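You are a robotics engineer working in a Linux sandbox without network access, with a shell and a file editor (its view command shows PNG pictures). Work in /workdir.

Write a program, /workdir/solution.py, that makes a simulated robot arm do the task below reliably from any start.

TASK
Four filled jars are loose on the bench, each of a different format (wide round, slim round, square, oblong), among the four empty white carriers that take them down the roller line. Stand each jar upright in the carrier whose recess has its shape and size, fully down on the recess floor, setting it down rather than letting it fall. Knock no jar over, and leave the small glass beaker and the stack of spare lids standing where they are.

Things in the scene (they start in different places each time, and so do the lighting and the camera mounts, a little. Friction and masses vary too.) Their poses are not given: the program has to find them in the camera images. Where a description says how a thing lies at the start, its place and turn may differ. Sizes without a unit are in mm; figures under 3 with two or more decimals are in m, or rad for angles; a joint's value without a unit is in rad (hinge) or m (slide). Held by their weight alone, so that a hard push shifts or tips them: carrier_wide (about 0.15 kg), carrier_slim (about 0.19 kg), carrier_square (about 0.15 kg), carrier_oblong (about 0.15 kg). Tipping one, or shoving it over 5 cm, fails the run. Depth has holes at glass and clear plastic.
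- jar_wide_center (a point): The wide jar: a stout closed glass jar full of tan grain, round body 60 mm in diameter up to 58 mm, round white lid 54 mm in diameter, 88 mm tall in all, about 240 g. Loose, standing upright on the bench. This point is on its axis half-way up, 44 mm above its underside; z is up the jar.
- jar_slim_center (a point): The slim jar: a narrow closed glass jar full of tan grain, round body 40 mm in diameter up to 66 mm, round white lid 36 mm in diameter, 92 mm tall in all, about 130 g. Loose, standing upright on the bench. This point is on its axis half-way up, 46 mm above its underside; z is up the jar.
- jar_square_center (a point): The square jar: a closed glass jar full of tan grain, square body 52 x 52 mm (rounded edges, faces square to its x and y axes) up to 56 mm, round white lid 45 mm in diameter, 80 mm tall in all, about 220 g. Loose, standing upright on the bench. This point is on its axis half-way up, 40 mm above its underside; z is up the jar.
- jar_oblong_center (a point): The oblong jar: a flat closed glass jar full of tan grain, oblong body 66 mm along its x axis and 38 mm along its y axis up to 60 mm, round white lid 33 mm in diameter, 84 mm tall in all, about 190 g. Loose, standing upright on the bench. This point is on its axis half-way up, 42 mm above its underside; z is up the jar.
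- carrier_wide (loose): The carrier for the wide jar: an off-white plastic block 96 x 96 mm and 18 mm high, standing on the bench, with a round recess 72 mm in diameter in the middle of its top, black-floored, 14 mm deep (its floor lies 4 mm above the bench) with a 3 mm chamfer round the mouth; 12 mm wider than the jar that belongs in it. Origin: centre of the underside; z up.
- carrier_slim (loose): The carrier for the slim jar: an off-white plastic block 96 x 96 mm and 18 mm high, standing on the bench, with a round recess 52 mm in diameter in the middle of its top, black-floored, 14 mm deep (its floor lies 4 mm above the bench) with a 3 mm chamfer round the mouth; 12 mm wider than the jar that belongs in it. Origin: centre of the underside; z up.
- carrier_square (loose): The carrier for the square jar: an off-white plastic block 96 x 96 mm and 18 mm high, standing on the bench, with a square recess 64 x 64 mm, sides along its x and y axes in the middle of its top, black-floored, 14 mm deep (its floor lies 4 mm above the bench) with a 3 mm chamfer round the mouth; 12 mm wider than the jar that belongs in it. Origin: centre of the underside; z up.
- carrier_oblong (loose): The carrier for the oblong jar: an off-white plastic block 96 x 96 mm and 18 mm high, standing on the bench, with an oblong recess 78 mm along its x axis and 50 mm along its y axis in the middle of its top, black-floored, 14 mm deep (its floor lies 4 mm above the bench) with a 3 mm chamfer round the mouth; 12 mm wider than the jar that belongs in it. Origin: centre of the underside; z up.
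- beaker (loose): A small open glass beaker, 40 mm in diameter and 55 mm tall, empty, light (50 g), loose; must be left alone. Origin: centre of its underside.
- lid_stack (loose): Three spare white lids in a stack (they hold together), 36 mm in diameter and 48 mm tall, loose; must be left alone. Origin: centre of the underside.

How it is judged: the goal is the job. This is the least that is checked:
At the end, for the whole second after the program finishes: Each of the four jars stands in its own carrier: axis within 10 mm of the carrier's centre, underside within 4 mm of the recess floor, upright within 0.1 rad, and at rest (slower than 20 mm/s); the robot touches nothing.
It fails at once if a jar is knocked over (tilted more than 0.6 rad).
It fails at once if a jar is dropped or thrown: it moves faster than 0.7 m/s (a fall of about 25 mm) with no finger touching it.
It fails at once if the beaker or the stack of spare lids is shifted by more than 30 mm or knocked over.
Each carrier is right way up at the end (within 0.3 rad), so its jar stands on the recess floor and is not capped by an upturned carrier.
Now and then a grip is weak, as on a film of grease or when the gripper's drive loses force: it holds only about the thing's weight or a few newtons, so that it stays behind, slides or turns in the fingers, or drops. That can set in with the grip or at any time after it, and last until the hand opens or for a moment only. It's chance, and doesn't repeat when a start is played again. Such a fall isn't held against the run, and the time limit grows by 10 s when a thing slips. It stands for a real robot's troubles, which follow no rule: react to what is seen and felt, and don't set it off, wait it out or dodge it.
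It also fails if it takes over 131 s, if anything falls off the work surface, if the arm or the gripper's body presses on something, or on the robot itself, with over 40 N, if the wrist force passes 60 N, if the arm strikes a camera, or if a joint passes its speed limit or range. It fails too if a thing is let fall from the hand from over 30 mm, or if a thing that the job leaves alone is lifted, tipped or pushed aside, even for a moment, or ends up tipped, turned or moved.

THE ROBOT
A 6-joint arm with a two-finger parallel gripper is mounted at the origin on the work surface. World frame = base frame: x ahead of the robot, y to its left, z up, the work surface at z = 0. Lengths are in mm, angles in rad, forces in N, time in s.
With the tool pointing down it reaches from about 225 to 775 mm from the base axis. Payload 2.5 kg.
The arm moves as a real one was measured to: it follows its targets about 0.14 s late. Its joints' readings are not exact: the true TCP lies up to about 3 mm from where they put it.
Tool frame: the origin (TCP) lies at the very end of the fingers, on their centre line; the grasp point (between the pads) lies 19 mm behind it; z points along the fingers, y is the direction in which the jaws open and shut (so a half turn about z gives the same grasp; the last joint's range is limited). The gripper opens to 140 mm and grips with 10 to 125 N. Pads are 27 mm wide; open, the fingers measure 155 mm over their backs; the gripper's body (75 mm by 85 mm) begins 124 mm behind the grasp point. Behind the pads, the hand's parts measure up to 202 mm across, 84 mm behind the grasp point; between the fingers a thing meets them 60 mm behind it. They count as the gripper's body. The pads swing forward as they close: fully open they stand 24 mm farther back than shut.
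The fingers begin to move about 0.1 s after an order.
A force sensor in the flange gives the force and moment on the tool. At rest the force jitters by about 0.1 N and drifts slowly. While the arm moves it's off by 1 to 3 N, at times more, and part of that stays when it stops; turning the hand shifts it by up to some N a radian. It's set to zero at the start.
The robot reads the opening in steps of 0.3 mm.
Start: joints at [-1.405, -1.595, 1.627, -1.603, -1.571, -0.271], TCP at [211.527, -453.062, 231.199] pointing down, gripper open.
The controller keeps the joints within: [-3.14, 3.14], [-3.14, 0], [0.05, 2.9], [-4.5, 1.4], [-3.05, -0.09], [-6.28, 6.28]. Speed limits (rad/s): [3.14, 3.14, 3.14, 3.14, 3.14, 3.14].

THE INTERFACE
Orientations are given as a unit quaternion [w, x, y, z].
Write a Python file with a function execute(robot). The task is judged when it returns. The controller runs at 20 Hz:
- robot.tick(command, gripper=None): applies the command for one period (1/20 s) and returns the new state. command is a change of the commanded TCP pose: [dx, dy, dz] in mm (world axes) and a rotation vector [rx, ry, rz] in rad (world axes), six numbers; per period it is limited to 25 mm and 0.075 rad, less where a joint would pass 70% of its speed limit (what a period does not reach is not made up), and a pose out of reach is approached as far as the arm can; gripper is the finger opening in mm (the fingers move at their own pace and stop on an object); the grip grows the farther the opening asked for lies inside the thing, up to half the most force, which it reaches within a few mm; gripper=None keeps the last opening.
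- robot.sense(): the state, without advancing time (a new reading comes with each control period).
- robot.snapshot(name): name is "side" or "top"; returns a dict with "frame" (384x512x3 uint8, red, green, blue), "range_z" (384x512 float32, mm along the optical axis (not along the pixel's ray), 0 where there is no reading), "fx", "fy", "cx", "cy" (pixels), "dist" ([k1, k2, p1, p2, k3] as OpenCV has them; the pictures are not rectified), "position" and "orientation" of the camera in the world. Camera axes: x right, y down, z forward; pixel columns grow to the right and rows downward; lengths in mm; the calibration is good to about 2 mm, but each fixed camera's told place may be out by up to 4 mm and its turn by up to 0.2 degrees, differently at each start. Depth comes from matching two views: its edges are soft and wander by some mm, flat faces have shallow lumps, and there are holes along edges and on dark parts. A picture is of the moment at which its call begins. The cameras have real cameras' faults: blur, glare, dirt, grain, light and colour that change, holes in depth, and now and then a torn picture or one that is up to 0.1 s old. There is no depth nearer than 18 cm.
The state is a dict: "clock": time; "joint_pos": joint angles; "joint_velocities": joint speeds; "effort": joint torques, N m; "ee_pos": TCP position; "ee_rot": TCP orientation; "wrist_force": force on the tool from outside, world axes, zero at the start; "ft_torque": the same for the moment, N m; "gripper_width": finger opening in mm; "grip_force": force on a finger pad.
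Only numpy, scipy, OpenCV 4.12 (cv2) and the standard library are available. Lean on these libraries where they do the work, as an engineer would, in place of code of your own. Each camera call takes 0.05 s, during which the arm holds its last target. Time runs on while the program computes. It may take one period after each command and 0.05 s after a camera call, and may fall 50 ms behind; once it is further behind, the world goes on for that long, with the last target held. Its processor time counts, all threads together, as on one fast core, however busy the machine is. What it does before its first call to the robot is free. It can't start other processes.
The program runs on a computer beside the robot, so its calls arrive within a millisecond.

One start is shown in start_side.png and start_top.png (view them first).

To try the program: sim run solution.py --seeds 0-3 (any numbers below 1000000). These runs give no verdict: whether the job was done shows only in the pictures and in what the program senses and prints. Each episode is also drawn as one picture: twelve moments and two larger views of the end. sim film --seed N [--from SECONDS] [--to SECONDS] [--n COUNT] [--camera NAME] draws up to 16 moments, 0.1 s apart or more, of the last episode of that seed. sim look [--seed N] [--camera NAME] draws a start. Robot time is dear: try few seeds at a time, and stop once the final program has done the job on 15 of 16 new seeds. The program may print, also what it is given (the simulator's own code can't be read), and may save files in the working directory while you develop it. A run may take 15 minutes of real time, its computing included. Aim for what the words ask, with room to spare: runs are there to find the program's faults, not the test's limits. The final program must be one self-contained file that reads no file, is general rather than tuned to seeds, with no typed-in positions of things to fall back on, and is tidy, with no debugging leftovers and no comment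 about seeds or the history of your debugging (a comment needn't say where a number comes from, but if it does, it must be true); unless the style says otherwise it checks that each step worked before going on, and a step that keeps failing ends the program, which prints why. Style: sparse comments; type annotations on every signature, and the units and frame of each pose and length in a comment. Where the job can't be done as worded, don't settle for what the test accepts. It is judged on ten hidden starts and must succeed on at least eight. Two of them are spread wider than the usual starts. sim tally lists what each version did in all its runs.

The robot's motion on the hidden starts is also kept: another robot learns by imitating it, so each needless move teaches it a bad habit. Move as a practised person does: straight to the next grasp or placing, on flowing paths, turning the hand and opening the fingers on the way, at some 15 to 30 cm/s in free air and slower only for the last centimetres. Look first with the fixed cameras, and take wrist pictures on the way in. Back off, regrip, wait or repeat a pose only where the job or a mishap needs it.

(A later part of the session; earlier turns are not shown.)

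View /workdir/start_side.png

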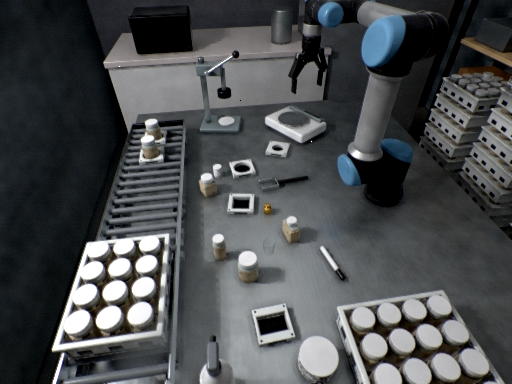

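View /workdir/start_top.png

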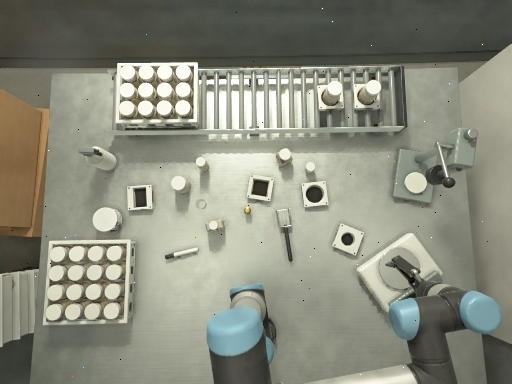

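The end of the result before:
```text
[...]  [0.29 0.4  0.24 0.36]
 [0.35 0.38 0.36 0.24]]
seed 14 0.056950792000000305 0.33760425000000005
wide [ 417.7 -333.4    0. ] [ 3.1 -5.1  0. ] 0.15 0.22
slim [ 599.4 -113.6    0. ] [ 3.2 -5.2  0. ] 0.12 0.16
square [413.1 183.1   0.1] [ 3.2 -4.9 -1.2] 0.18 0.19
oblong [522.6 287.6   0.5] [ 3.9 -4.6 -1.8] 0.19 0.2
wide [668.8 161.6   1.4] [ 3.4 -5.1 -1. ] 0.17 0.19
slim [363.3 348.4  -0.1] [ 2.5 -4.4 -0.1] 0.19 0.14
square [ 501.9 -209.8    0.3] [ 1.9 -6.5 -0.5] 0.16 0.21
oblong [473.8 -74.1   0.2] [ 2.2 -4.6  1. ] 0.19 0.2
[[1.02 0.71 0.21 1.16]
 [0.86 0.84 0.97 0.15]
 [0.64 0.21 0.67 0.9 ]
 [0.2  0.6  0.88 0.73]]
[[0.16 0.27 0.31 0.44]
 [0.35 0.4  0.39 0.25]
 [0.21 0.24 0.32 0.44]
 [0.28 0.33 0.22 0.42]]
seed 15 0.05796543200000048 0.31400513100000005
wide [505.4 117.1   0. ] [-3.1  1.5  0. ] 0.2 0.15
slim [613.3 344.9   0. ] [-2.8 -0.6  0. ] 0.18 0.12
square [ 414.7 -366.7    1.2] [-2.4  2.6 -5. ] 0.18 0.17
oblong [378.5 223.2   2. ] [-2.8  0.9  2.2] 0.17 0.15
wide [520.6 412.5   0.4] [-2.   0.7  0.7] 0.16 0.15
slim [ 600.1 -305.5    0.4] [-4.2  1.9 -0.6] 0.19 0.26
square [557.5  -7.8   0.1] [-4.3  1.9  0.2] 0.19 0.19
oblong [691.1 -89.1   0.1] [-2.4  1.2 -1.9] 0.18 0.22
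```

```bash
cd /workdir; sed -i '/print(np.round(costs,2))/d' perc.py; cat > logwrap.py <<'E'


_execute = execute
def execute(robot):
    import pickle, os, time, traceback
    log={'ticks':[],'shots':[]}
    class P:
        def tick(s,c,gripper=None):
            st=robot.tick(c,gripper); log['ticks'].append((np.array(c),gripper,st)); return st
        def sense(s): return robot.sense()
        def snapshot(s,n):
            st=robot.sense(); x=robot.snapshot(n); log['shots'].append((n,st,x)); return x
    p=P()
    try: _execute(p)
    finally:
        log['end']={n:[robot.snapshot(n) for _ in range(4)] for n in('top','side')}
        name='data/r%04d.pkl'%(abs(log['end']['top'][0]['position'][0]*1000)%10000)
        pickle.dump(log,open(name,'wb')); print('LOG',name)
E
cat > base.py <<'E'

def follow(robot,st,pts,vmax,grip=None):
    pts=np.array(pts,float); d=np.diff(pts,axis=0); ds=np.maximum(np.linalg.norm(d[:,:3],axis=1),abs(d[:,3])*200)+1e-9
    s=np.r_[0,np.cumsum(ds)]; T=max(1.5*s[-1]/vmax,np.sqrt(6*s[-1]/900)); n=int(T*20)+1
    for k in range(1,n+1):
        u=k/n; u=(3*u*u-2*u**3)*s[-1]; p=np.array([np.interp(u,s,pts[:,j]) for j in range(4)])
        dd=p-st['c']; robot.tick([*dd[:3],0,0,dd[3]],grip); st['c']=p
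def wait(robot,n,g=None):
    for _ in range(n): robot.tick(np.zeros(6),g)
def execute(robot):
    d={n:[robot.snapshot(n) for _ in range(4)] for n in('top','side')}
    views=[View(Camera(d[n]),d[n]) for n in d]; H=height_map(views,150)
    J=[Shape(f,True) for f in FORMATS];C=[Shape(f,False) for f in FORMATS]
    jp=identify(views,jar_candidates(H),J); cp=identify(views,carrier_candidates(H),C)
    s=robot.sense(); m=rotation(s['ee_rot']).as_matrix(); st={'c':np.r_[s['ee_pos'],np.arctan2(m[1,0],m[0,0])]}
    for f,j,c in zip(FORMATS,jp,cp):
        c0=st['c']; y=c0[3]+(wrap(j[2]-c0[3],f.period) if f.period else 0); z=f.shoulder-28; w=2*f.half[1]
        follow(robot,st,[c0,[*c0[:2],max(c0[2],125),c0[3]],[*j[:2],125,y],[*j[:2],z,y]],280,w+26)
        wait(robot,3); wait(robot,12,2*f.lid-12)
        for n in('top','side'):
            for _ in range(2): robot.snapshot(n)
        y2=y+(wrap(c[2]-y,f.period) if f.period else 0)
        follow(robot,st,[st['c'],[*j[:2],z+110,y],[*c[:2],z+110,y2],[*c[:2],z+30,y2]],280)
        wait(robot,4)
        for n in('top','side'):
            for _ in range(2): robot.snapshot(n)
        f0=robot.sense()['wrist_force'].copy()
        while st['c'][2]>z-3:
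            dz=-1.5 if st['c'][2]>z+8 else -.6
            s=robot.tick([0,0,dz,0,0,0]); st['c'][2]+=dz
            if s['wrist_force'][2]-f0[2]>4: break
        print(f.name,'t',s['clock'],'contact',s['ee_pos'][2]-z,'w',s['gripper_width'],s['wrist_force']-f0)
        wait(robot,5); wait(robot,8,w+26)
    c0=st['c']; follow(robot,st,[c0,c0+[0,0,120,0]],280)
E
cat perc.py base.py logwrap.py > dev.py; sim run dev.py --seeds 0,2,3,4 || sim run dev.py --seeds 2-5; ls pics
```

```text
seed 0: ran (41.95 s, 0.45 s of it while the program computed)
  peaks (forces smoothed over 0.04 s; joint_speed as a share of its limit): {'wrist_N': 42.56, 'joint_speed': 0.24}
  printed:
    wide t 12.15 contact 3.6595969730498794 w 56.7 [-5.09969206  2.15554752 15.30118453]
    slim t 21.3 contact 4.765500606458453 w 36.99 [-3.29321617  0.95169199  7.79417851]
    square t 30.45 contact 4.621965559747636 w 49.68 [-3.20971006  0.12014181 10.6639962 ]
    oblong t 38.7 contact 4.0972967518711485 w 35.64 [-2.09344769e-03  1.57853949e+00  8.17143775e+00]
    LOG data/r0767.pkl
seed 2: ran (39.63 s, 0.43 s of it while the program computed)
  peaks (forces smoothed over 0.04 s; joint_speed as a share of its limit): {'wrist_N': 56.95, 'joint_speed': 0.35}
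  printed:
    wide t 11.4833 contact -1.7689036394871493 w 42.12 [ 0.12899148 -0.33873783 -0.4553287 ]
    slim t 20.1333 contact 3.332723099156368 w 36.99 [-6.37218133  4.4274321  21.5441428 ]
    square t 28.8833 contact 3.796689968649428 w 49.68 [-11.40694499   1.80223812  26.78355848]
    oblong t 36.3833 contact 4.789026446315141 w 35.64 [-4.97731302  3.03429888 10.59138884]
    LOG data/r5410.pkl
seed 3: ran (42.37 s, 0.52 s of it while the program computed)
  peaks (forces smoothed over 0.04 s; joint_speed as a share of its limit): {'wrist_N': 51.5, 'joint_speed': 0.39}
  printed:
    wide t 9.8667 contact 3.5700914483689488 w 57.24 [-6.05252654  3.23829847 17.20710127]
    slim t 19.3167 contact 3.546637667731588 w 36.99 [-0.05462668  0.01006616  7.06894952]
    square t 30.6167 contact 5.222554573740808 w 49.68 [-1.04111457  0.41807378  6.11329622]
    oblong t 39.0167 contact 9.795336448979484 w 35.1 [-4.72970767 -3.25794495 24.85948594]
    LOG data/r8673.pkl
seed 4: ran (40.93 s, 0.53 s of it while the program computed)
  peaks (forces smoothed over 0.04 s; joint_speed as a share of its limit): {'wrist_N': 51.96, 'joint_speed': 0.49}
  printed:
    wide t 10.925 contact 5.3894024844905175 w 56.7 [-2.26368414  3.10044697  9.30716667]
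    slim t 20.575 contact 3.2712296208149496 w 36.99 [-8.02559637 -3.45848217 24.62959122]
    square t 29.575 contact 3.604606407258462 w 50.49 [-2.94271825 -0.36965555  7.15148459]
    oblong t 37.675 contact 9.248898359425851 w 35.1 [-13.09155069  -0.58810618  27.41455158]
    LOG data/r6380.pkl
seed 0 drawn, picture: /workdir/pics/film_20_0.png
seed 2 drawn, picture: /workdir/pics/film_20_2.png
seed 3 drawn, picture: /workdir/pics/film_20_3.png
seed 4 drawn, picture: /workdir/pics/film_20_4.png
4 run
all.png
film_20_0.png
film_20_2.png
film_20_3.png
film_20_4.png
side.png
top.png
```

View /workdir/pics/film_20_2.png

```bash
cd /workdir; cat > tr.py <<'E'
import pickle,sys,numpy as np
np.set_printoptions(precision=1,suppress=True,linewidth=170,floatmode='fixed')
L=pickle.load(open(f'data/r{sys.argv[1]}.pkl','rb')); a,b=map(float,sys.argv[2:4]); k=int(sys.argv[4]) if len(sys.argv)>4 else 1
for c,g,s in L['ticks'][::k]:
    if a<=s['clock']<=b: print('%.2f'%s['clock'],'dz %.2f'%c[2],g and round(g),s['ee_pos'],'w %.1f g %.1f'%(s['gripper_width'],s['grip_force']),s['wrist_force'],np.array(s['ft_torque'])*100)
E
python3 tr.py 5410 3.5 9.5; echo; python3 tr.py 5410 19.7 21.3; echo; python3 tr.py 8673 30.6 39.8 2
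```

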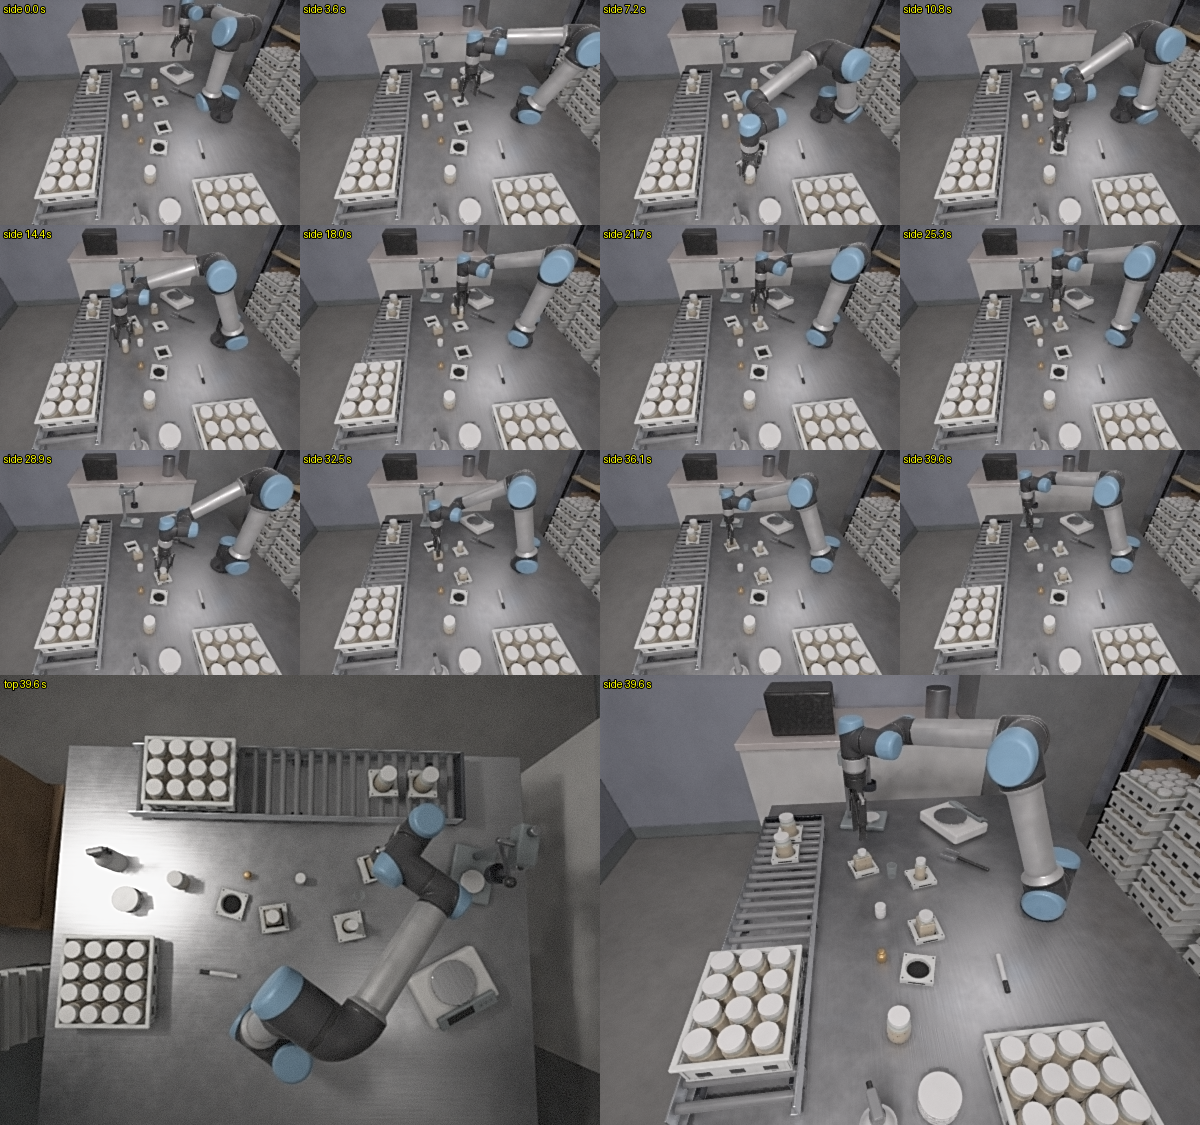

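```text
3.53 dz -1.58 86 [379.4 -31.0 179.2] w 86.1 g 0.0 [ 1.6 -0.1  0.4] [-0.2  1.3  0.1]
3.58 dz -1.58 86 [384.5 -18.3 177.6] w 86.1 g 0.0 [ 0.7 -1.2  1.3] [-0.4  3.3  2.5]
3.63 dz -1.58 86 [389.5  -5.5 176.1] w 86.1 g 0.0 [-0.5 -1.1  0.1] [-1.2 -1.0 -0.3]
3.68 dz -1.58 86 [394.6   7.3 174.5] w 86.1 g 0.0 [-0.8 -3.0  1.2] [ 0.7 -0.2  0.7]
3.73 dz -1.58 86 [399.6  20.1 172.9] w 86.1 g 0.0 [-0.8 -1.6 -0.0] [-0.1 -0.6  0.4]
3.78 dz -1.58 86 [404.7  32.9 171.4] w 86.1 g 0.0 [-1.5  0.8  0.7] [ 1.2 -0.6  1.6]
3.83 dz -1.57 86 [409.8  45.7 169.8] w 86.1 g 0.0 [-1.1 -0.3  1.2] [-1.2 -0.7  0.3]
3.88 dz -1.57 86 [414.8  58.5 168.2] w 86.1 g 0.0 [-0.7  0.5  1.0] [0.6 0.5 1.5]
3.93 dz -1.56 86 [419.9  71.2 166.7] w 86.1 g 0.0 [0.9 0.1 0.5] [ 0.7 -1.6  0.6]
3.98 dz -1.56 86 [424.9  83.9 165.1] w 86.1 g 0.0 [ 1.3  0.6 -0.4] [ 1.3 -0.9 -0.4]
4.03 dz -1.55 86 [429.9  96.6 163.6] w 86.1 g 0.0 [ 2.4 -1.4 -1.0] [2.7 0.8 3.0]
4.08 dz -1.54 86 [434.9 109.3 162.0] w 86.1 g 0.0 [ 0.3 -2.2 -0.5] [ 0.5 -0.9  0.1]
4.13 dz -1.53 86 [439.9 121.9 160.5] w 86.1 g 0.0 [-0.9 -1.6 -0.3] [-1.6 -1.9  1.3]
4.18 dz -1.52 86 [444.8 134.4 158.9] w 86.1 g 0.0 [-3.0 -0.1  1.0] [ 1.4 -0.9 -1.1]
4.23 dz -1.51 86 [449.8 146.8 157.4] w 86.1 g 0.0 [-0.4 -0.4  0.2] [-0.4 -1.2  0.7]
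4.28 dz -1.49 86 [454.6 159.2 155.9] w 86.1 g 0.0 [1.4 0.6 0.3] [0.7 0.1 1.8]
4.33 dz -1.48 86 [459.5 171.5 154.4] w 86.1 g 0.0 [ 1.6 -0.5 -0.4] [1.3 0.9 4.0]
4.38 dz -1.47 86 [464.3 183.7 152.9] w 86.1 g 0.0 [-1.0 -0.8 -0.2] [1.5 1.0 2.6]
4.43 dz -1.45 86 [469.1 195.7 151.4] w 86.1 g 0.0 [-0.7 -0.5 -0.1] [-1.8 -0.2  0.4]
4.48 dz -1.43 86 [473.8 207.7 149.9] w 86.1 g 0.0 [-1.5  0.1  0.7] [ 3.1 -2.2  0.5]
4.53 dz -1.41 86 [478.5 219.5 148.5] w 86.1 g 0.0 [-1.9 -0.7  1.2] [2.4 0.8 1.0]
4.58 dz -1.40 86 [483.1 231.2 147.0] w 86.1 g 0.0 [-0.5 -0.5  0.0] [-0.2 -0.4  1.6]
4.63 dz -1.38 86 [487.6 242.8 145.6] w 86.1 g 0.0 [-0.1 -0.8  1.4] [ 2.1 -1.4  2.6]
4.68 dz -1.35 86 [492.1 254.2 144.2] w 86.1 g 0.0 [-0.7 -1.7  1.8] [ 0.8 -0.8  2.7]
4.73 dz -1.33 86 [496.6 265.5 142.8] w 86.1 g 0.0 [ 1.5 -1.0  1.9] [ 0.1 -0.3  0.5]
4.78 dz -1.31 86 [500.9 276.5 141.4] w 86.1 g 0.0 [ 0.3 -0.3 -0.2] [ 3.6 -2.4  0.2]
4.83 dz -1.29 86 [505.3 287.5 140.1] w 86.1 g 0.0 [ 1.1 -0.1  0.3] [4.0 0.4 1.5]
4.88 dz -1.26 86 [509.5 298.2 138.7] w 86.1 g 0.0 [ 1.6 -1.6  1.0] [ 0.9 -1.9  3.2]
4.93 dz -1.23 86 [513.7 308.7 137.4] w 86.1 g 0.0 [-1.1 -0.6 -0.6] [ 0.9 -1.5  0.9]
4.98 dz -1.21 86 [517.7 319.1 136.2] w 86.1 g 0.0 [-0.1 -1.2 -2.6] [ 3.2 -1.2  1.6]
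5.03 dz -1.18 86 [521.7 329.2 134.9] w 86.1 g 0.0 [-1.3 -0.7 -1.8] [ 3.4 -1.3  1.0]
5.08 dz -1.15 86 [525.7 339.1 133.7] w 86.1 g 0.0 [ 0.7 -0.6 -2.1] [ 2.9 -1.8  1.4]
5.13 dz -1.12 86 [529.5 348.8 132.5] w 86.1 g 0.0 [-0.7 -1.8 -0.2] [3.2 0.1 2.0]
5.18 dz -1.09 86 [533.2 358.3 131.3] w 86.1 g 0.0 [-0.2 -1.2 -1.4] [ 0.5 -1.6  0.5]
5.23 dz -1.06 86 [536.8 367.5 130.1] w 86.1 g 0.0 [ 0.0 -0.2 -0.8] [ 0.9 -2.2  0.7]
5.28 dz -1.02 86 [540.4 376.5 129.0] w 86.1 g 0.0 [-0.1 -0.4  0.0] [ 3.0 -1.6  0.2]
5.33 dz -0.99 86 [543.8 385.2 127.9] w 86.1 g 0.0 [-0.2 -0.4 -1.1] [ 3.2 -1.4  1.0]
5.38 dz -7.14 86 [547.1 393.6 126.8] w 86.1 g 0.0 [-0.0  0.9 -1.0] [16.0 -8.9  1.1]
5.43 dz -8.04 86 [549.9 400.3 124.4] w 86.1 g 0.0 [0.0 1.5 1.9] [21.4 -8.1  0.9]
5.48 dz -7.71 86 [551.4 404.2 119.6] w 86.1 g 0.0 [-0.4  1.4  1.0] [14.3 -5.0  0.4]
5.53 dz -7.37 86 [552.0 406.2 113.1] w 86.1 g 0.0 [-1.0  0.4  0.8] [ 7.7 -2.2  1.9]
5.58 dz -7.03 86 [552.3 407.2 106.1] w 86.1 g 0.0 [-1.7  1.3  1.0] [ 4.2 -2.1  0.1]
5.63 dz -6.67 86 [552.5 407.6  98.9] w 86.1 g 0.0 [-0.3 -0.1  0.4] [ 2.0 -0.1  2.1]
5.68 dz -6.30 86 [552.6 407.8  91.9] w 86.1 g 0.0 [ 0.8 -1.0 -0.2] [ 2.3 -1.4  0.9]
5.73 dz -5.93 86 [552.6 407.9  85.1] w 86.1 g 0.0 [ 0.7 -1.5  0.5] [1.0 0.2 1.7]
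5.78 dz -5.55 86 [552.6 407.9  78.7] w 86.1 g 0.0 [-0.0  0.3  1.4] [-0.1  0.4 -0.3]
5.83 dz -5.16 86 [552.6 407.9  72.6] w 86.1 g 0.0 [0.3 0.1 0.5] [1.0 0.1 1.6]
5.88 dz -4.75 86 [552.6 407.9  66.8] w 86.1 g 0.0 [ 0.7 -1.6  0.1] [-1.0 -0.2  0.5]
5.93 dz -4.34 86 [552.6 407.9  61.5] w 86.1 g 0.0 [-0.7 -1.8 -0.6] [ 0.1 -0.1  1.1]
5.98 dz -3.93 86 [552.6 407.9  56.5] w 86.1 g 0.0 [ 0.2 -0.6 -0.1] [0.4 0.2 1.1]
6.03 dz -3.50 86 [552.6 407.9  51.9] w 86.1 g 0.0 [-0.5  0.4  0.8] [ 1.1 -0.6 -0.4]
6.08 dz -3.06 86 [552.5 407.9  47.8] w 86.1 g 0.0 [-0.5 -0.1  0.1] [ 0.5 -1.1 -0.3]
6.13 dz -2.61 86 [552.5 407.9  44.0] w 86.1 g 0.0 [-0.1 -0.9  0.1] [0.4 1.3 1.4]
6.18 dz -2.16 86 [552.5 407.9  40.8] w 86.1 g 0.0 [-0.2  0.5 -0.1] [ 1.8 -0.9 -0.2]
6.23 dz -1.70 86 [552.5 407.9  37.9] w 86.1 g 0.0 [ 0.7 -0.7  0.1] [1.2 1.6 1.3]
6.28 dz -1.22 86 [552.6 407.9  35.5] w 86.1 g 0.0 [ 0.2 -1.1 -0.4] [1.3 0.8 0.5]
6.33 dz -0.74 86 [552.5 407.9  33.6] w 86.1 g 0.0 [ 0.9 -0.7 -0.5] [ 1.8 -0.4  2.0]
6.38 dz -0.25 86 [552.5 407.9  32.1] w 86.1 g 0.0 [-0.2 -0.4 -0.4] [-0.1 -0.8  0.5]
6.43 dz 0.00 None [552.5 407.9  31.1] w 86.1 g 0.0 [ 0.1 -0.4  0.1] [ 0.5 -0.5 -0.3]
6.48 dz 0.00 None [552.5 407.9  30.5] w 86.1 g 0.0 [-0.6 -0.3  0.0] [1.1 0.0 0.6]
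6.53 dz 0.00 None [552.5 407.9  30.2] w 86.1 g 0.0 [-0.0 -0.8  0.1] [-0.3 -0.6  2.8]
6.58 dz 0.00 42 [552.5 407.9  30.1] w 86.1 g 0.0 [-0.4 -0.8 -0.2] [ 1.5 -1.7  0.2]
6.63 dz 0.00 42 [552.6 407.9  30.0] w 86.1 g 0.0 [-0.8 -0.5 -0.0] [-0.5 -0.6 -0.5]
6.68 dz 0.00 42 [552.6 407.9  30.0] w 76.1 g 0.0 [-0.8 -0.4 -0.2] [-1.2 -2.6  0.4]
6.73 dz 0.00 42 [552.5 407.9  30.0] w 63.7 g 0.3 [-3.5 -3.0 -0.3] [-43.8  57.6  -0.7]
6.78 dz 0.00 42 [553.0 408.1  30.7] w 56.7 g 64.0 [2.7 1.6 0.2] [ 56.1 -55.5  -0.1]
6.83 dz 0.00 42 [552.9 408.1  30.5] w 56.7 g 64.8 [-0.0 -0.6  4.8] [-4.3 13.7  1.9]
6.88 dz 0.00 42 [552.9 408.1  30.5] w 56.7 g 64.8 [ 0.3 -0.7  4.9] [-4.8 11.7 -0.4]
6.93 dz 0.00 42 [552.9 408.1  30.5] w 56.7 g 64.8 [ 0.2 -0.8  5.2] [-4.4 11.2  2.9]
6.98 dz 0.00 42 [552.9 408.1  30.5] w 56.7 g 64.7 [ 0.2 -0.6  4.9] [-2.9  7.2 -0.8]
7.03 dz 0.00 42 [552.8 408.1  30.5] w 58.0 g 33.3 [-0.1 -0.6  0.6] [-8.1  1.5 -0.4]
7.08 dz 0.00 42 [552.7 408.0  30.2] w 59.1 g 7.7 [-0.2 -0.3  0.6] [ 4.8 -5.2  0.2]
7.13 dz 0.00 42 [552.6 408.0  30.1] w 59.1 g 5.3 [-0.0 -0.6  0.5] [ 3.5 -8.0 -1.0]
7.38 dz 0.65 None [552.6 408.0  30.1] w 59.1 g 4.9 [ 0.4 -0.4  0.1] [  5.2 -12.6   0.7]
7.43 dz 1.90 None [552.6 407.9  30.2] w 59.1 g 4.8 [ 0.1 -0.6 -0.4] [  7.1 -11.9   0.5]
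7.48 dz 3.09 None [552.5 407.9  30.8] w 59.1 g 4.8 [-0.0 -0.1 -1.3] [  7.9 -17.2  -0.2]
7.53 dz 4.21 None [552.5 407.9  32.3] w 59.1 g 4.6 [ 0.8 -1.0 -0.9] [  7.7 -16.4  -0.4]
7.58 dz 5.27 None [552.5 407.9  34.8] w 59.1 g 4.4 [ 1.0 -0.3 -0.6] [  7.8 -16.9  -1.0]
7.63 dz 6.28 None [552.5 407.9  38.4] w 59.1 g 4.0 [ 0.3 -0.5 -2.0] [  6.3 -10.4  -1.8]
7.68 dz 7.21 None [552.4 407.9  43.0] w 59.1 g 3.6 [ 0.1 -1.7 -1.1] [ 2.9 -5.4 -0.6]
7.73 dz 8.09 None [552.4 407.9  48.7] w 59.1 g 3.1 [-0.5 -0.3 -1.8] [-3.4  5.3 -0.8]
7.78 dz 8.90 None [552.4 407.9  55.3] w 58.9 g 4.5 [-1.9 -0.3 -2.4] [-5.1 10.7  0.6]
7.83 dz 9.65 None [552.5 407.9  63.0] w 53.5 g 7.2 [ 0.5 -2.3 -0.4] [ 0.7 -8.5  0.6]
7.88 dz 10.34 None [552.6 407.9  71.3] w 53.5 g 6.2 [-1.1 -2.0 -1.3] [-0.6 -0.3  0.0]
7.93 dz 10.97 None [552.6 407.9  80.4] w 53.5 g 4.5 [-1.4 -1.4 -1.0] [-5.0 11.8 -0.0]
7.98 dz 11.53 None [552.6 407.9  90.3] w 49.4 g 0.0 [-0.3 -0.2  0.2] [ 2.9 -2.2  1.9]
8.03 dz 12.03 None [552.7 408.0 100.9] w 42.1 g 0.0 [-0.4  0.6 -0.6] [-0.8 -1.6 -0.1]
8.08 dz 9.88 None [552.8 408.0 112.1] w 42.1 g 0.0 [-0.4  0.6  0.5] [ 3.8 -3.9  0.6]
8.13 dz 0.00 None [552.6 407.3 123.1] w 42.1 g 0.0 [0.7 1.8 1.3] [ 25.9 -12.2   1.6]
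8.18 dz 0.00 None [551.3 403.7 131.5] w 42.1 g 0.0 [0.9 1.1 2.8] [ 29.7 -12.6  -1.3]
8.23 dz 0.00 None [548.3 396.2 136.1] w 42.1 g 0.0 [-0.0  1.6  1.8] [19.2 -8.8 -0.5]
8.28 dz 0.00 None [544.1 386.2 138.3] w 42.1 g 0.0 [-0.2  0.6  0.5] [11.3 -4.0  1.4]
8.33 dz 0.00 None [539.5 374.8 139.3] w 42.1 g 0.0 [0.6 0.4 0.7] [ 6.0 -2.7  0.9]
8.38 dz 0.00 None [534.6 362.7 139.8] w 42.1 g 0.0 [1.1 0.4 0.5] [ 2.3 -3.4  0.1]
8.43 dz 0.00 None [529.6 350.3 140.1] w 42.1 g 0.0 [ 1.1 -0.9 -0.8] [ 2.3 -2.2  1.3]
8.48 dz 0.00 None [524.5 337.7 140.2] w 42.1 g 0.0 [ 1.8 -1.1 -0.1] [ 0.4 -0.2  0.9]
8.53 dz 0.00 None [519.4 325.0 140.3] w 42.1 g 0.0 [1.9 0.8 0.4] [-0.3 -1.4  1.1]
8.58 dz 0.00 None [514.2 312.3 140.3] w 42.1 g 0.0 [ 0.7 -0.8 -2.2] [-0.7 -2.3 -1.4]
8.63 dz 0.00 None [509.1 299.7 140.3] w 42.1 g 0.0 [ 1.4 -1.2 -0.9] [-1.4  2.1  3.4]
8.68 dz 0.00 None [504.0 287.3 140.3] w 42.1 g 0.0 [ 0.9  0.2 -0.3] [-1.1 -1.4  0.2]
8.73 dz 0.00 None [499.0 275.0 140.3] w 42.1 g 0.0 [ 2.4 -0.6 -2.4] [-2.9  1.8 -0.6]
8.78 dz 0.00 None [494.1 263.0 140.3] w 42.1 g 0.0 [ 0.3 -1.0 -0.4] [-3.5  1.7  0.4]
8.83 dz -3.44 None [489.4 251.4 140.3] w 42.1 g 0.0 [-1.0 -1.7  1.2] [-11.8   5.0  -0.9]
8.88 dz -10.97 None [485.3 241.1 139.4] w 42.1 g 0.0 [-0.9 -2.1  0.9] [-28.8  11.8  -0.7]
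8.93 dz -10.34 None [482.6 233.9 135.7] w 42.1 g 0.0 [-0.6 -1.0  1.4] [-27.1   8.5  -1.7]
8.98 dz -9.65 None [480.9 230.0 128.8] w 42.1 g 0.0 [-0.7 -1.8  2.0] [-15.0   8.1  -0.1]
9.03 dz -8.90 None [480.0 228.0 120.1] w 42.1 g 0.0 [-1.2 -0.4 -0.5] [-8.1  2.4 -0.9]
9.08 dz -8.09 None [479.4 227.1 110.9] w 42.1 g 0.0 [ 0.5 -1.2 -0.4] [-4.7  1.0  1.6]
9.13 dz -7.21 None [479.1 226.6 102.0] w 42.1 g 0.0 [-0.3 -2.2 -1.2] [-2.8 -0.2  1.9]
9.18 dz -6.28 None [478.9 226.4  93.7] w 42.1 g 0.0 [ 0.8 -0.3 -1.3] [-0.9 -1.7  1.0]
9.23 dz -5.27 None [478.8 226.3  86.1] w 42.1 g 0.0 [ 0.9  0.6 -0.9] [-1.2  2.3  0.3]
9.28 dz -4.21 None [478.7 226.3  79.4] w 42.1 g 0.0 [ 0.5 -1.4 -0.2] [ 0.1 -0.8  2.2]
9.33 dz -3.09 None [478.6 226.2  73.7] w 42.1 g 0.0 [ 0.8 -0.5 -0.1] [-1.4  0.3  1.1]
9.38 dz -1.90 None [478.6 226.2  68.9] w 42.1 g 0.0 [-1.0 -0.4  0.1] [ 1.7 -1.7 -0.5]
9.43 dz -0.65 None [478.5 226.2  65.3] w 42.1 g 0.0 [1.0 0.4 0.6] [0.8 0.8 1.6]
9.48 dz 0.00 None [478.5 226.2  62.8] w 42.1 g 0.0 [-0.5 -0.2 -0.4] [-0.8  0.9  2.0]

19.73 dz -0.60 None [ 405.5 -192.6   46.5] w 37.0 g 62.2 [ 0.1 -1.1 -1.1] [0.6 0.8 1.1]
19.78 dz -0.60 None [ 405.5 -192.6   45.5] w 37.0 g 62.2 [ 0.3 -0.6 -0.9] [-1.8  1.4  1.9]
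19.83 dz -0.60 None [ 405.5 -192.6   44.7] w 37.0 g 62.2 [ 0.2 -0.6 -1.3] [1.2 0.4 1.5]
19.88 dz -0.60 None [ 405.5 -192.6   44.0] w 37.0 g 62.2 [-0.4 -0.2 -1.0] [-1.0 -0.4  1.1]
19.93 dz -0.60 None [ 405.5 -192.6   43.4] w 37.0 g 62.2 [ 0.4 -0.4 -1.6] [ 0.8 -0.4  1.2]
19.98 dz -0.60 None [ 405.5 -192.6   42.8] w 37.0 g 62.2 [ 0.2 -0.0 -1.7] [-1.7 -2.1 -0.0]
20.03 dz -0.60 None [ 405.5 -192.6   42.1] w 37.0 g 62.2 [-0.0 -0.3 -1.0] [-0.2  1.2  0.5]
20.08 dz -0.60 None [ 405.5 -192.6   41.5] w 37.0 g 62.3 [-0.5 -0.3 -0.5] [2.7 1.7 0.8]
20.13 dz -0.60 None [ 405.7 -192.9   41.3] w 37.0 g 64.1 [-6.2  4.3 20.3] [155.6 218.9  -1.0]
20.18 dz 0.00 None [ 405.8 -193.0   41.2] w 37.0 g 65.3 [-10.7   7.3  32.6] [254.0 359.3  -1.3]
20.23 dz 0.00 None [ 405.9 -193.1   41.2] w 37.0 g 65.8 [-12.1   9.2  38.4] [311.2 439.1  -2.4]
20.28 dz 0.00 None [ 405.9 -193.2   41.2] w 37.0 g 66.0 [-13.6   9.3  40.4] [334.0 473.8  -2.2]
20.33 dz 0.00 None [ 405.9 -193.2   41.2] w 37.0 g 66.1 [-13.6   9.6  41.9] [346.7 491.8  -5.5]
20.38 dz 0.00 None [ 405.9 -193.2   41.2] w 37.0 g 66.1 [-14.4   9.7  42.1] [350.8 494.9  -2.1]
20.43 dz 0.00 66 [ 406.0 -193.2   41.2] w 37.0 g 66.1 [-14.1   9.8  42.5] [352.1 499.0  -2.7]
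20.48 dz 0.00 66 [ 406.0 -193.2   41.1] w 37.0 g 66.1 [-14.0   9.9  42.3] [352.5 501.8  -4.1]
20.53 dz 0.00 66 [ 405.8 -192.9   40.4] w 47.0 g 0.0 [ 0.5 -0.5 -1.2] [ 3.4 -8.2  1.3]
20.58 dz 0.00 66 [ 405.7 -192.7   39.8] w 59.4 g 0.0 [-0.1 -0.4 -0.7] [ 2.3 -1.4  0.1]
20.63 dz 0.00 66 [ 405.6 -192.7   39.6] w 65.9 g 0.0 [-0.4 -0.1  0.1] [-1.3  0.1 -0.4]
20.68 dz 0.00 66 [ 405.6 -192.7   39.5] w 65.9 g 0.0 [ 0.1 -0.3 -0.2] [0.9 0.4 0.6]
20.73 dz 0.00 66 [ 405.6 -192.7   39.5] w 65.9 g 0.0 [-0.4 -0.6 -0.6] [0.0 0.5 1.9]
20.78 dz 0.00 66 [ 405.6 -192.7   39.5] w 65.9 g 0.0 [-0.1 -0.5 -0.5] [ 1.1 -0.4  0.9]
20.83 dz 0.66 78 [ 405.6 -192.7   39.5] w 65.9 g 0.0 [-0.1 -0.5 -0.5] [ 0.3 -0.8 -0.8]
20.88 dz 1.95 78 [ 405.5 -192.6   39.7] w 65.9 g 0.0 [-0.2 -0.4 -0.5] [-0.4 -0.7 -0.7]
20.93 dz 3.17 78 [ 405.5 -192.6   40.4] w 75.6 g 0.0 [ 0.2  0.1 -0.4] [ 0.0  0.8 -0.1]
20.98 dz 4.32 78 [ 405.5 -192.6   41.9] w 78.0 g 0.0 [ 0.6 -0.3 -1.1] [ 1.3 -0.8 -0.4]
21.03 dz 5.40 78 [ 405.5 -192.6   44.5] w 78.0 g 0.0 [ 0.5  1.0 -0.9] [-1.7  0.7  1.3]
21.08 dz 6.42 78 [ 405.5 -192.6   48.2] w 78.0 g 0.0 [ 1.0  0.1 -1.0] [ 0.8 -1.2  0.8]
21.13 dz 7.38 78 [ 405.5 -192.6   53.0] w 78.0 g 0.0 [-0.7 -1.0 -1.1] [-0.3 -1.6 -1.2]
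21.18 dz 8.27 78 [ 405.5 -192.6   58.8] w 78.0 g 0.0 [-1.1 -0.2 -0.8] [-0.9 -1.6  1.1]
21.23 dz 9.09 78 [ 405.6 -192.7   65.5] w 78.0 g 0.0 [-1.3  1.5 -1.6] [-0.0 -0.6 -1.4]
21.28 dz 9.85 78 [ 405.6 -192.7   73.2] w 78.0 g 0.0 [-0.2  1.0 -1.4] [-0.5 -1.9  0.2]

30.67 dz 0.00 None [ 532.6 -311.7   33.1] w 49.7 g 63.7 [-4.9  4.4 13.5] [153.2 201.3  -5.6]
30.77 dz 0.00 None [ 532.7 -311.7   33.0] w 49.7 g 64.1 [-7.2  5.8 18.5] [207.8 287.1  -5.9]
30.87 dz 0.00 None [ 532.7 -311.8   33.0] w 49.7 g 64.2 [-7.7  6.6 18.8] [216.6 299.5  -5.1]
30.97 dz 0.00 78 [ 532.7 -311.8   33.0] w 49.7 g 64.2 [-7.6  6.6 19.3] [221.0 302.3  -7.2]
31.07 dz 0.00 78 [ 532.7 -311.8   32.1] w 72.1 g 0.0 [ 0.1 -0.4 -0.8] [-0.3 -0.0  0.2]
31.17 dz 0.00 78 [ 532.7 -311.8   31.9] w 78.0 g 0.0 [ 0.2 -0.6 -0.6] [ 0.6 -0.5  0.7]
31.27 dz 0.00 78 [ 532.7 -311.8   31.9] w 78.0 g 0.0 [ 0.5 -0.3 -0.8] [ 1.6 -0.4 -0.9]
31.37 dz 1.15 64 [ 532.7 -311.7   32.0] w 78.0 g 0.0 [ 0.1 -0.2 -1.3] [ 1.0 -0.0  0.2]
31.47 dz 2.61 64 [ 532.6 -311.7   33.3] w 64.0 g 0.0 [ 0.4 -0.0 -1.7] [-0.3 -0.5  0.1]
31.57 dz 3.99 64 [ 532.6 -311.7   37.1] w 64.0 g 0.0 [ 0.5 -0.9 -0.8] [-1.3 -1.1  1.8]
31.67 dz 5.27 64 [ 532.6 -311.7   43.6] w 64.0 g 0.0 [ 0.4 -0.1 -1.2] [ 1.0 -1.1 -0.5]
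31.77 dz 6.47 64 [ 532.7 -311.7   52.8] w 64.0 g 0.0 [ 0.6 -2.3 -1.8] [-0.7 -0.4  0.4]
31.87 dz 7.58 64 [ 532.7 -311.8   64.4] w 64.0 g 0.0 [ 0.6 -0.4 -2.8] [ 1.3 -0.7 -0.8]
31.97 dz 8.59 64 [ 532.7 -311.8   78.3] w 64.0 g 0.0 [ 0.5 -0.8 -1.7] [ 1.1 -3.2  1.6]
32.07 dz 9.52 64 [ 532.8 -311.8   94.4] w 64.0 g 0.0 [ 0.2 -0.9 -1.8] [ 0.2 -0.0  0.8]
32.17 dz 0.00 64 [ 532.8 -311.2  111.8] w 64.0 g 0.0 [-0.2 -2.1  0.2] [-21.6  -2.4  -1.6]
32.27 dz 0.00 64 [ 531.5 -301.6  121.8] w 64.0 g 0.0 [ 0.9 -1.9  0.4] [-17.0  -1.3  -1.1]
32.37 dz 0.00 64 [ 528.9 -282.7  124.3] w 64.0 g 0.0 [-0.7 -2.7 -0.6] [-5.8  0.1  0.8]
32.47 dz 0.00 64 [ 525.9 -260.5  124.9] w 64.0 g 0.0 [-1.0 -1.7 -0.1] [-3.4  0.6 -2.6]
32.57 dz 0.00 64 [ 522.7 -236.7  125.1] w 64.0 g 0.0 [ 1.1 -2.4 -1.3] [-3.4  0.1 -2.2]
32.67 dz 0.00 64 [ 519.3 -211.8  125.1] w 64.0 g 0.0 [ 1.1 -1.4  0.4] [-2.0  1.2  0.5]
32.77 dz 0.00 64 [ 515.8 -186.0  125.1] w 64.0 g 0.0 [-0.2 -0.4 -0.5] [-4.7 -0.3 -0.2]
32.87 dz 0.00 64 [ 512.2 -159.5  125.1] w 64.0 g 0.0 [-1.9 -0.9 -1.8] [-2.9 -0.0  0.2]
32.97 dz 0.00 64 [ 508.5 -132.4  125.1] w 64.0 g 0.0 [-0.9 -2.5 -1.3] [0.7 1.0 0.2]
33.07 dz 0.00 64 [ 504.7 -105.0  125.1] w 64.0 g 0.0 [-0.8 -0.9  0.3] [ 0.3  1.7 -2.3]
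33.17 dz 0.00 64 [501.0 -77.5 125.1] w 64.0 g 0.0 [-1.4 -0.5 -1.0] [-0.3  0.7 -2.3]
33.27 dz 0.00 64 [497.2 -49.9 125.1] w 64.0 g 0.0 [-0.7 -0.6  0.0] [-0.7  0.4 -0.8]
33.37 dz 0.00 64 [493.4 -22.5 125.1] w 64.0 g 0.0 [ 0.2 -2.2 -0.2] [-0.1  1.0 -2.2]
33.47 dz 0.00 64 [489.7   4.5 125.0] w 64.0 g 0.0 [-0.5 -1.7  0.2] [-1.0  0.2 -0.2]
33.57 dz 0.00 64 [486.1  31.0 125.1] w 64.0 g 0.0 [ 0.2 -1.8  1.8] [0.7 1.4 0.3]
33.67 dz 0.00 64 [482.5  56.8 125.0] w 64.0 g 0.0 [ 0.8  0.4 -2.7] [0.5 3.1 0.7]
33.77 dz 0.00 64 [479.0  81.8 125.0] w 64.0 g 0.0 [ 0.6 -1.1 -0.2] [ 0.6  1.6 -1.4]
33.87 dz 0.00 64 [475.7 105.7 125.0] w 64.0 g 0.0 [-1.8  1.5 -0.9] [ 0.8  2.0 -1.8]
33.97 dz 0.00 64 [472.5 128.3 125.0] w 64.0 g 0.0 [-1.2  0.4 -0.4] [1.2 2.3 0.7]
34.07 dz -9.52 64 [470.1 147.7 123.2] w 64.0 g 0.0 [-0.3  1.4  1.6] [27.9  6.8  0.6]
34.17 dz -8.59 64 [468.9 155.8 111.4] w 64.0 g 0.0 [-0.9  0.1 -0.8] [11.1  4.2 -0.1]
34.27 dz -7.58 64 [468.4 157.7  95.0] w 64.0 g 0.0 [-1.0 -0.6 -1.1] [-0.4  4.4 -1.9]
34.37 dz -6.47 64 [468.2 158.1  79.2] w 64.0 g 0.0 [-2.2 -0.8 -1.0] [-0.1  2.3 -0.9]
34.47 dz -5.27 64 [468.2 158.2  65.2] w 64.0 g 0.0 [-1.5  0.1 -1.0] [0.1 2.1 0.7]
34.57 dz -3.99 64 [468.1 158.2  53.5] w 64.0 g 0.0 [-1.0 -0.8 -1.9] [-2.0  3.2 -1.3]
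34.67 dz -2.61 64 [468.0 158.2  44.2] w 64.0 g 0.0 [-1.1 -0.0 -0.5] [ 0.3  1.9 -0.2]
34.77 dz -1.15 64 [468.0 158.2  37.5] w 64.0 g 0.0 [-2.0  0.5 -0.8] [0.3 2.1 0.0]
34.87 dz 0.00 None [468.0 158.2  33.7] w 64.0 g 0.0 [-1.9 -0.7 -1.2] [-0.7  3.4 -0.5]
34.97 dz 0.00 None [468.0 158.2  32.4] w 64.0 g 0.0 [-1.4 -0.4 -0.7] [-0.3  2.2 -1.9]
35.07 dz 0.00 21 [468.1 158.2  32.1] w 64.0 g 0.0 [-1.8 -0.5 -0.7] [-2.2  0.9 -1.5]
35.17 dz 0.00 21 [468.1 158.2  32.0] w 41.6 g 1.6 [-2.4  0.7  1.1] [-32.5   5.9   0.6]
35.27 dz 0.00 21 [468.5 158.2  32.4] w 35.6 g 63.4 [-1.5 -0.5  5.2] [ 2.7  7.7 -1.5]
35.37 dz 0.00 21 [468.5 158.2  32.4] w 35.6 g 63.4 [-1.1 -0.6  5.6] [3.9 6.8 0.6]
35.47 dz 0.00 21 [468.5 158.2  32.4] w 35.6 g 63.4 [-1.3 -0.3  5.3] [ 2.7  6.6 -0.7]
35.57 dz 0.00 21 [468.5 158.2  32.4] w 35.6 g 63.4 [-1.2 -0.4  5.4] [ 2.9  9.0 -0.4]
35.87 dz 1.97 None [468.4 158.2  32.5] w 35.6 g 62.8 [-0.7 -0.6 -0.8] [  1.5 -11.7  -2.0]
35.97 dz 4.36 None [467.8 158.2  34.3] w 35.6 g 62.6 [-2.1 -0.5 -4.0] [ 0.0  3.4 -0.7]
36.07 dz 6.48 None [467.7 158.2  40.6] w 35.6 g 62.6 [-1.3 -0.5 -3.9] [-0.7  1.8  0.8]
36.17 dz 8.34 None [467.8 158.2  51.2] w 35.6 g 62.6 [-1.9  0.3 -4.6] [-0.5  2.2  0.0]
36.27 dz 9.94 None [467.9 158.2  65.9] w 35.6 g 62.6 [-0.7  0.1 -3.8] [-1.6  2.1 -1.6]
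36.37 dz 11.27 None [468.1 158.2  83.9] w 35.6 g 62.6 [-1.0 -0.0 -3.3] [-0.1  1.4  1.7]
36.47 dz 12.33 None [468.2 158.2 105.0] w 35.6 g 62.6 [-2.4 -2.1 -3.7] [-0.3  3.1 -1.9]
36.57 dz 0.00 None [468.6 159.8 126.9] w 35.6 g 62.6 [-2.9 -2.3 -0.7] [-45.3   4.1   0.4]
36.67 dz 0.00 None [469.5 173.8 138.4] w 35.6 g 62.6 [-2.4 -1.3 -1.6] [-26.2   1.6  -0.2]
36.77 dz 0.00 None [470.3 197.5 141.2] w 35.6 g 62.6 [-1.9 -1.5 -2.9] [-10.2   3.1  -1.1]
36.87 dz 0.00 None [471.3 224.2 141.8] w 35.6 g 62.6 [-3.2  0.3 -2.6] [-2.6  3.2 -0.5]
36.97 dz 0.00 None [472.5 251.8 141.9] w 35.6 g 62.6 [-0.9 -0.4 -2.0] [ 0.8  2.4 -0.8]
37.07 dz 0.00 None [473.6 279.2 142.0] w 35.6 g 62.6 [-1.3 -2.2 -2.9] [-0.0  2.8 -1.0]
37.17 dz 0.00 None [474.7 305.9 142.0] w 35.6 g 62.5 [ 0.1  1.0 -3.8] [3.6 1.5 1.2]
37.27 dz -11.27 None [475.9 331.0 141.6] w 37.3 g 16.4 [ 1.0  1.5 -0.7] [36.3 -2.7 -2.4]
37.37 dz -9.94 None [476.5 345.1 132.0] w 35.1 g 68.8 [0.6 0.7 0.0] [28.1 -0.6 -1.1]
37.47 dz -8.34 None [476.3 348.7 114.1] w 35.1 g 68.8 [ 1.4 -0.3 -1.6] [ 7.0 -0.1 -0.1]
37.57 dz -6.48 None [476.2 349.4  96.5] w 35.1 g 68.8 [-1.6  0.1 -2.7] [ 0.8  0.8 -0.8]
37.67 dz -4.36 None [476.1 349.5  81.8] w 35.1 g 68.8 [-0.6 -1.4 -2.6] [-0.8  1.4 -0.6]
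37.77 dz -1.97 None [476.0 349.5  71.0] w 35.1 g 68.8 [-0.6  0.0 -2.9] [-0.4  1.9 -0.1]
37.87 dz 0.00 None [476.0 349.5  64.6] w 35.1 g 68.8 [-1.2  0.5 -3.5] [1.6 2.0 0.2]
37.97 dz 0.00 None [476.0 349.5  62.4] w 35.1 g 68.8 [-1.5  0.3 -2.7] [ 1.5 -0.8  0.5]
38.27 dz -1.50 None [476.1 349.5  61.8] w 35.1 g 68.8 [-1.8 -0.5 -2.6] [-0.7  1.2  1.3]
38.37 dz -1.50 None [476.2 349.6  60.6] w 35.1 g 68.8 [-1.2  0.1 -2.7] [-1.2 -0.4  1.3]
38.47 dz -1.50 None [476.2 349.6  58.0] w 35.1 g 68.8 [-1.1 -0.7 -2.2] [-2.4  1.3 -0.8]
38.57 dz -1.50 None [476.1 349.6  55.1] w 35.1 g 68.8 [-0.6 -0.2 -2.4] [-0.0 -0.2 -0.7]
38.67 dz -1.50 None [476.1 349.6  52.1] w 35.1 g 68.8 [-0.6  0.0 -1.7] [-2.0 -1.8  0.8]
38.77 dz -1.50 None [476.1 349.5  49.1] w 35.1 g 68.8 [-1.7 -0.0 -2.4] [-1.5  0.8 -0.9]
38.87 dz -1.50 None [476.1 349.5  46.1] w 35.1 g 68.8 [-1.5 -0.5 -2.3] [-1.1  0.2  0.5]
38.97 dz -1.50 None [476.1 349.5  43.1] w 35.1 g 68.8 [-1.2  0.7 -2.1] [ 0.0 -0.4  1.0]
39.07 dz 0.00 None [476.5 349.6  41.6] w 35.1 g 72.6 [-15.2  -7.4  37.9] [-289.9  517.7   -4.5]
39.17 dz 0.00 None [476.5 349.6  41.6] w 35.1 g 73.4 [-19.2  -9.6  45.8] [-380.6  666.0   -3.6]
39.27 dz 0.00 None [476.6 349.6  41.6] w 35.1 g 73.5 [-19.6 -10.0  46.7] [-398.3  693.3   -5.0]
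39.37 dz 0.00 64 [476.6 349.6  41.6] w 35.1 g 73.5 [-20.0  -9.8  47.4] [-399.6  697.2   -5.2]
39.47 dz 0.00 64 [476.3 349.7  39.4] w 57.5 g 0.0 [-1.0  0.1 -1.0] [-0.3  0.1 -0.5]
39.57 dz 0.00 64 [476.3 349.6  39.0] w 64.0 g 0.0 [-1.0  0.1  0.3] [-0.5 -0.2 -1.5]
39.67 dz 0.00 64 [476.3 349.6  38.9] w 64.0 g 0.0 [-1.3  0.1  0.3] [-0.6 -0.5 -1.0]
39.77 dz 3.05 None [476.2 349.6  39.2] w 64.0 g 0.0 [-1.6 -0.0  0.1] [-1.2  1.1 -0.7]
```

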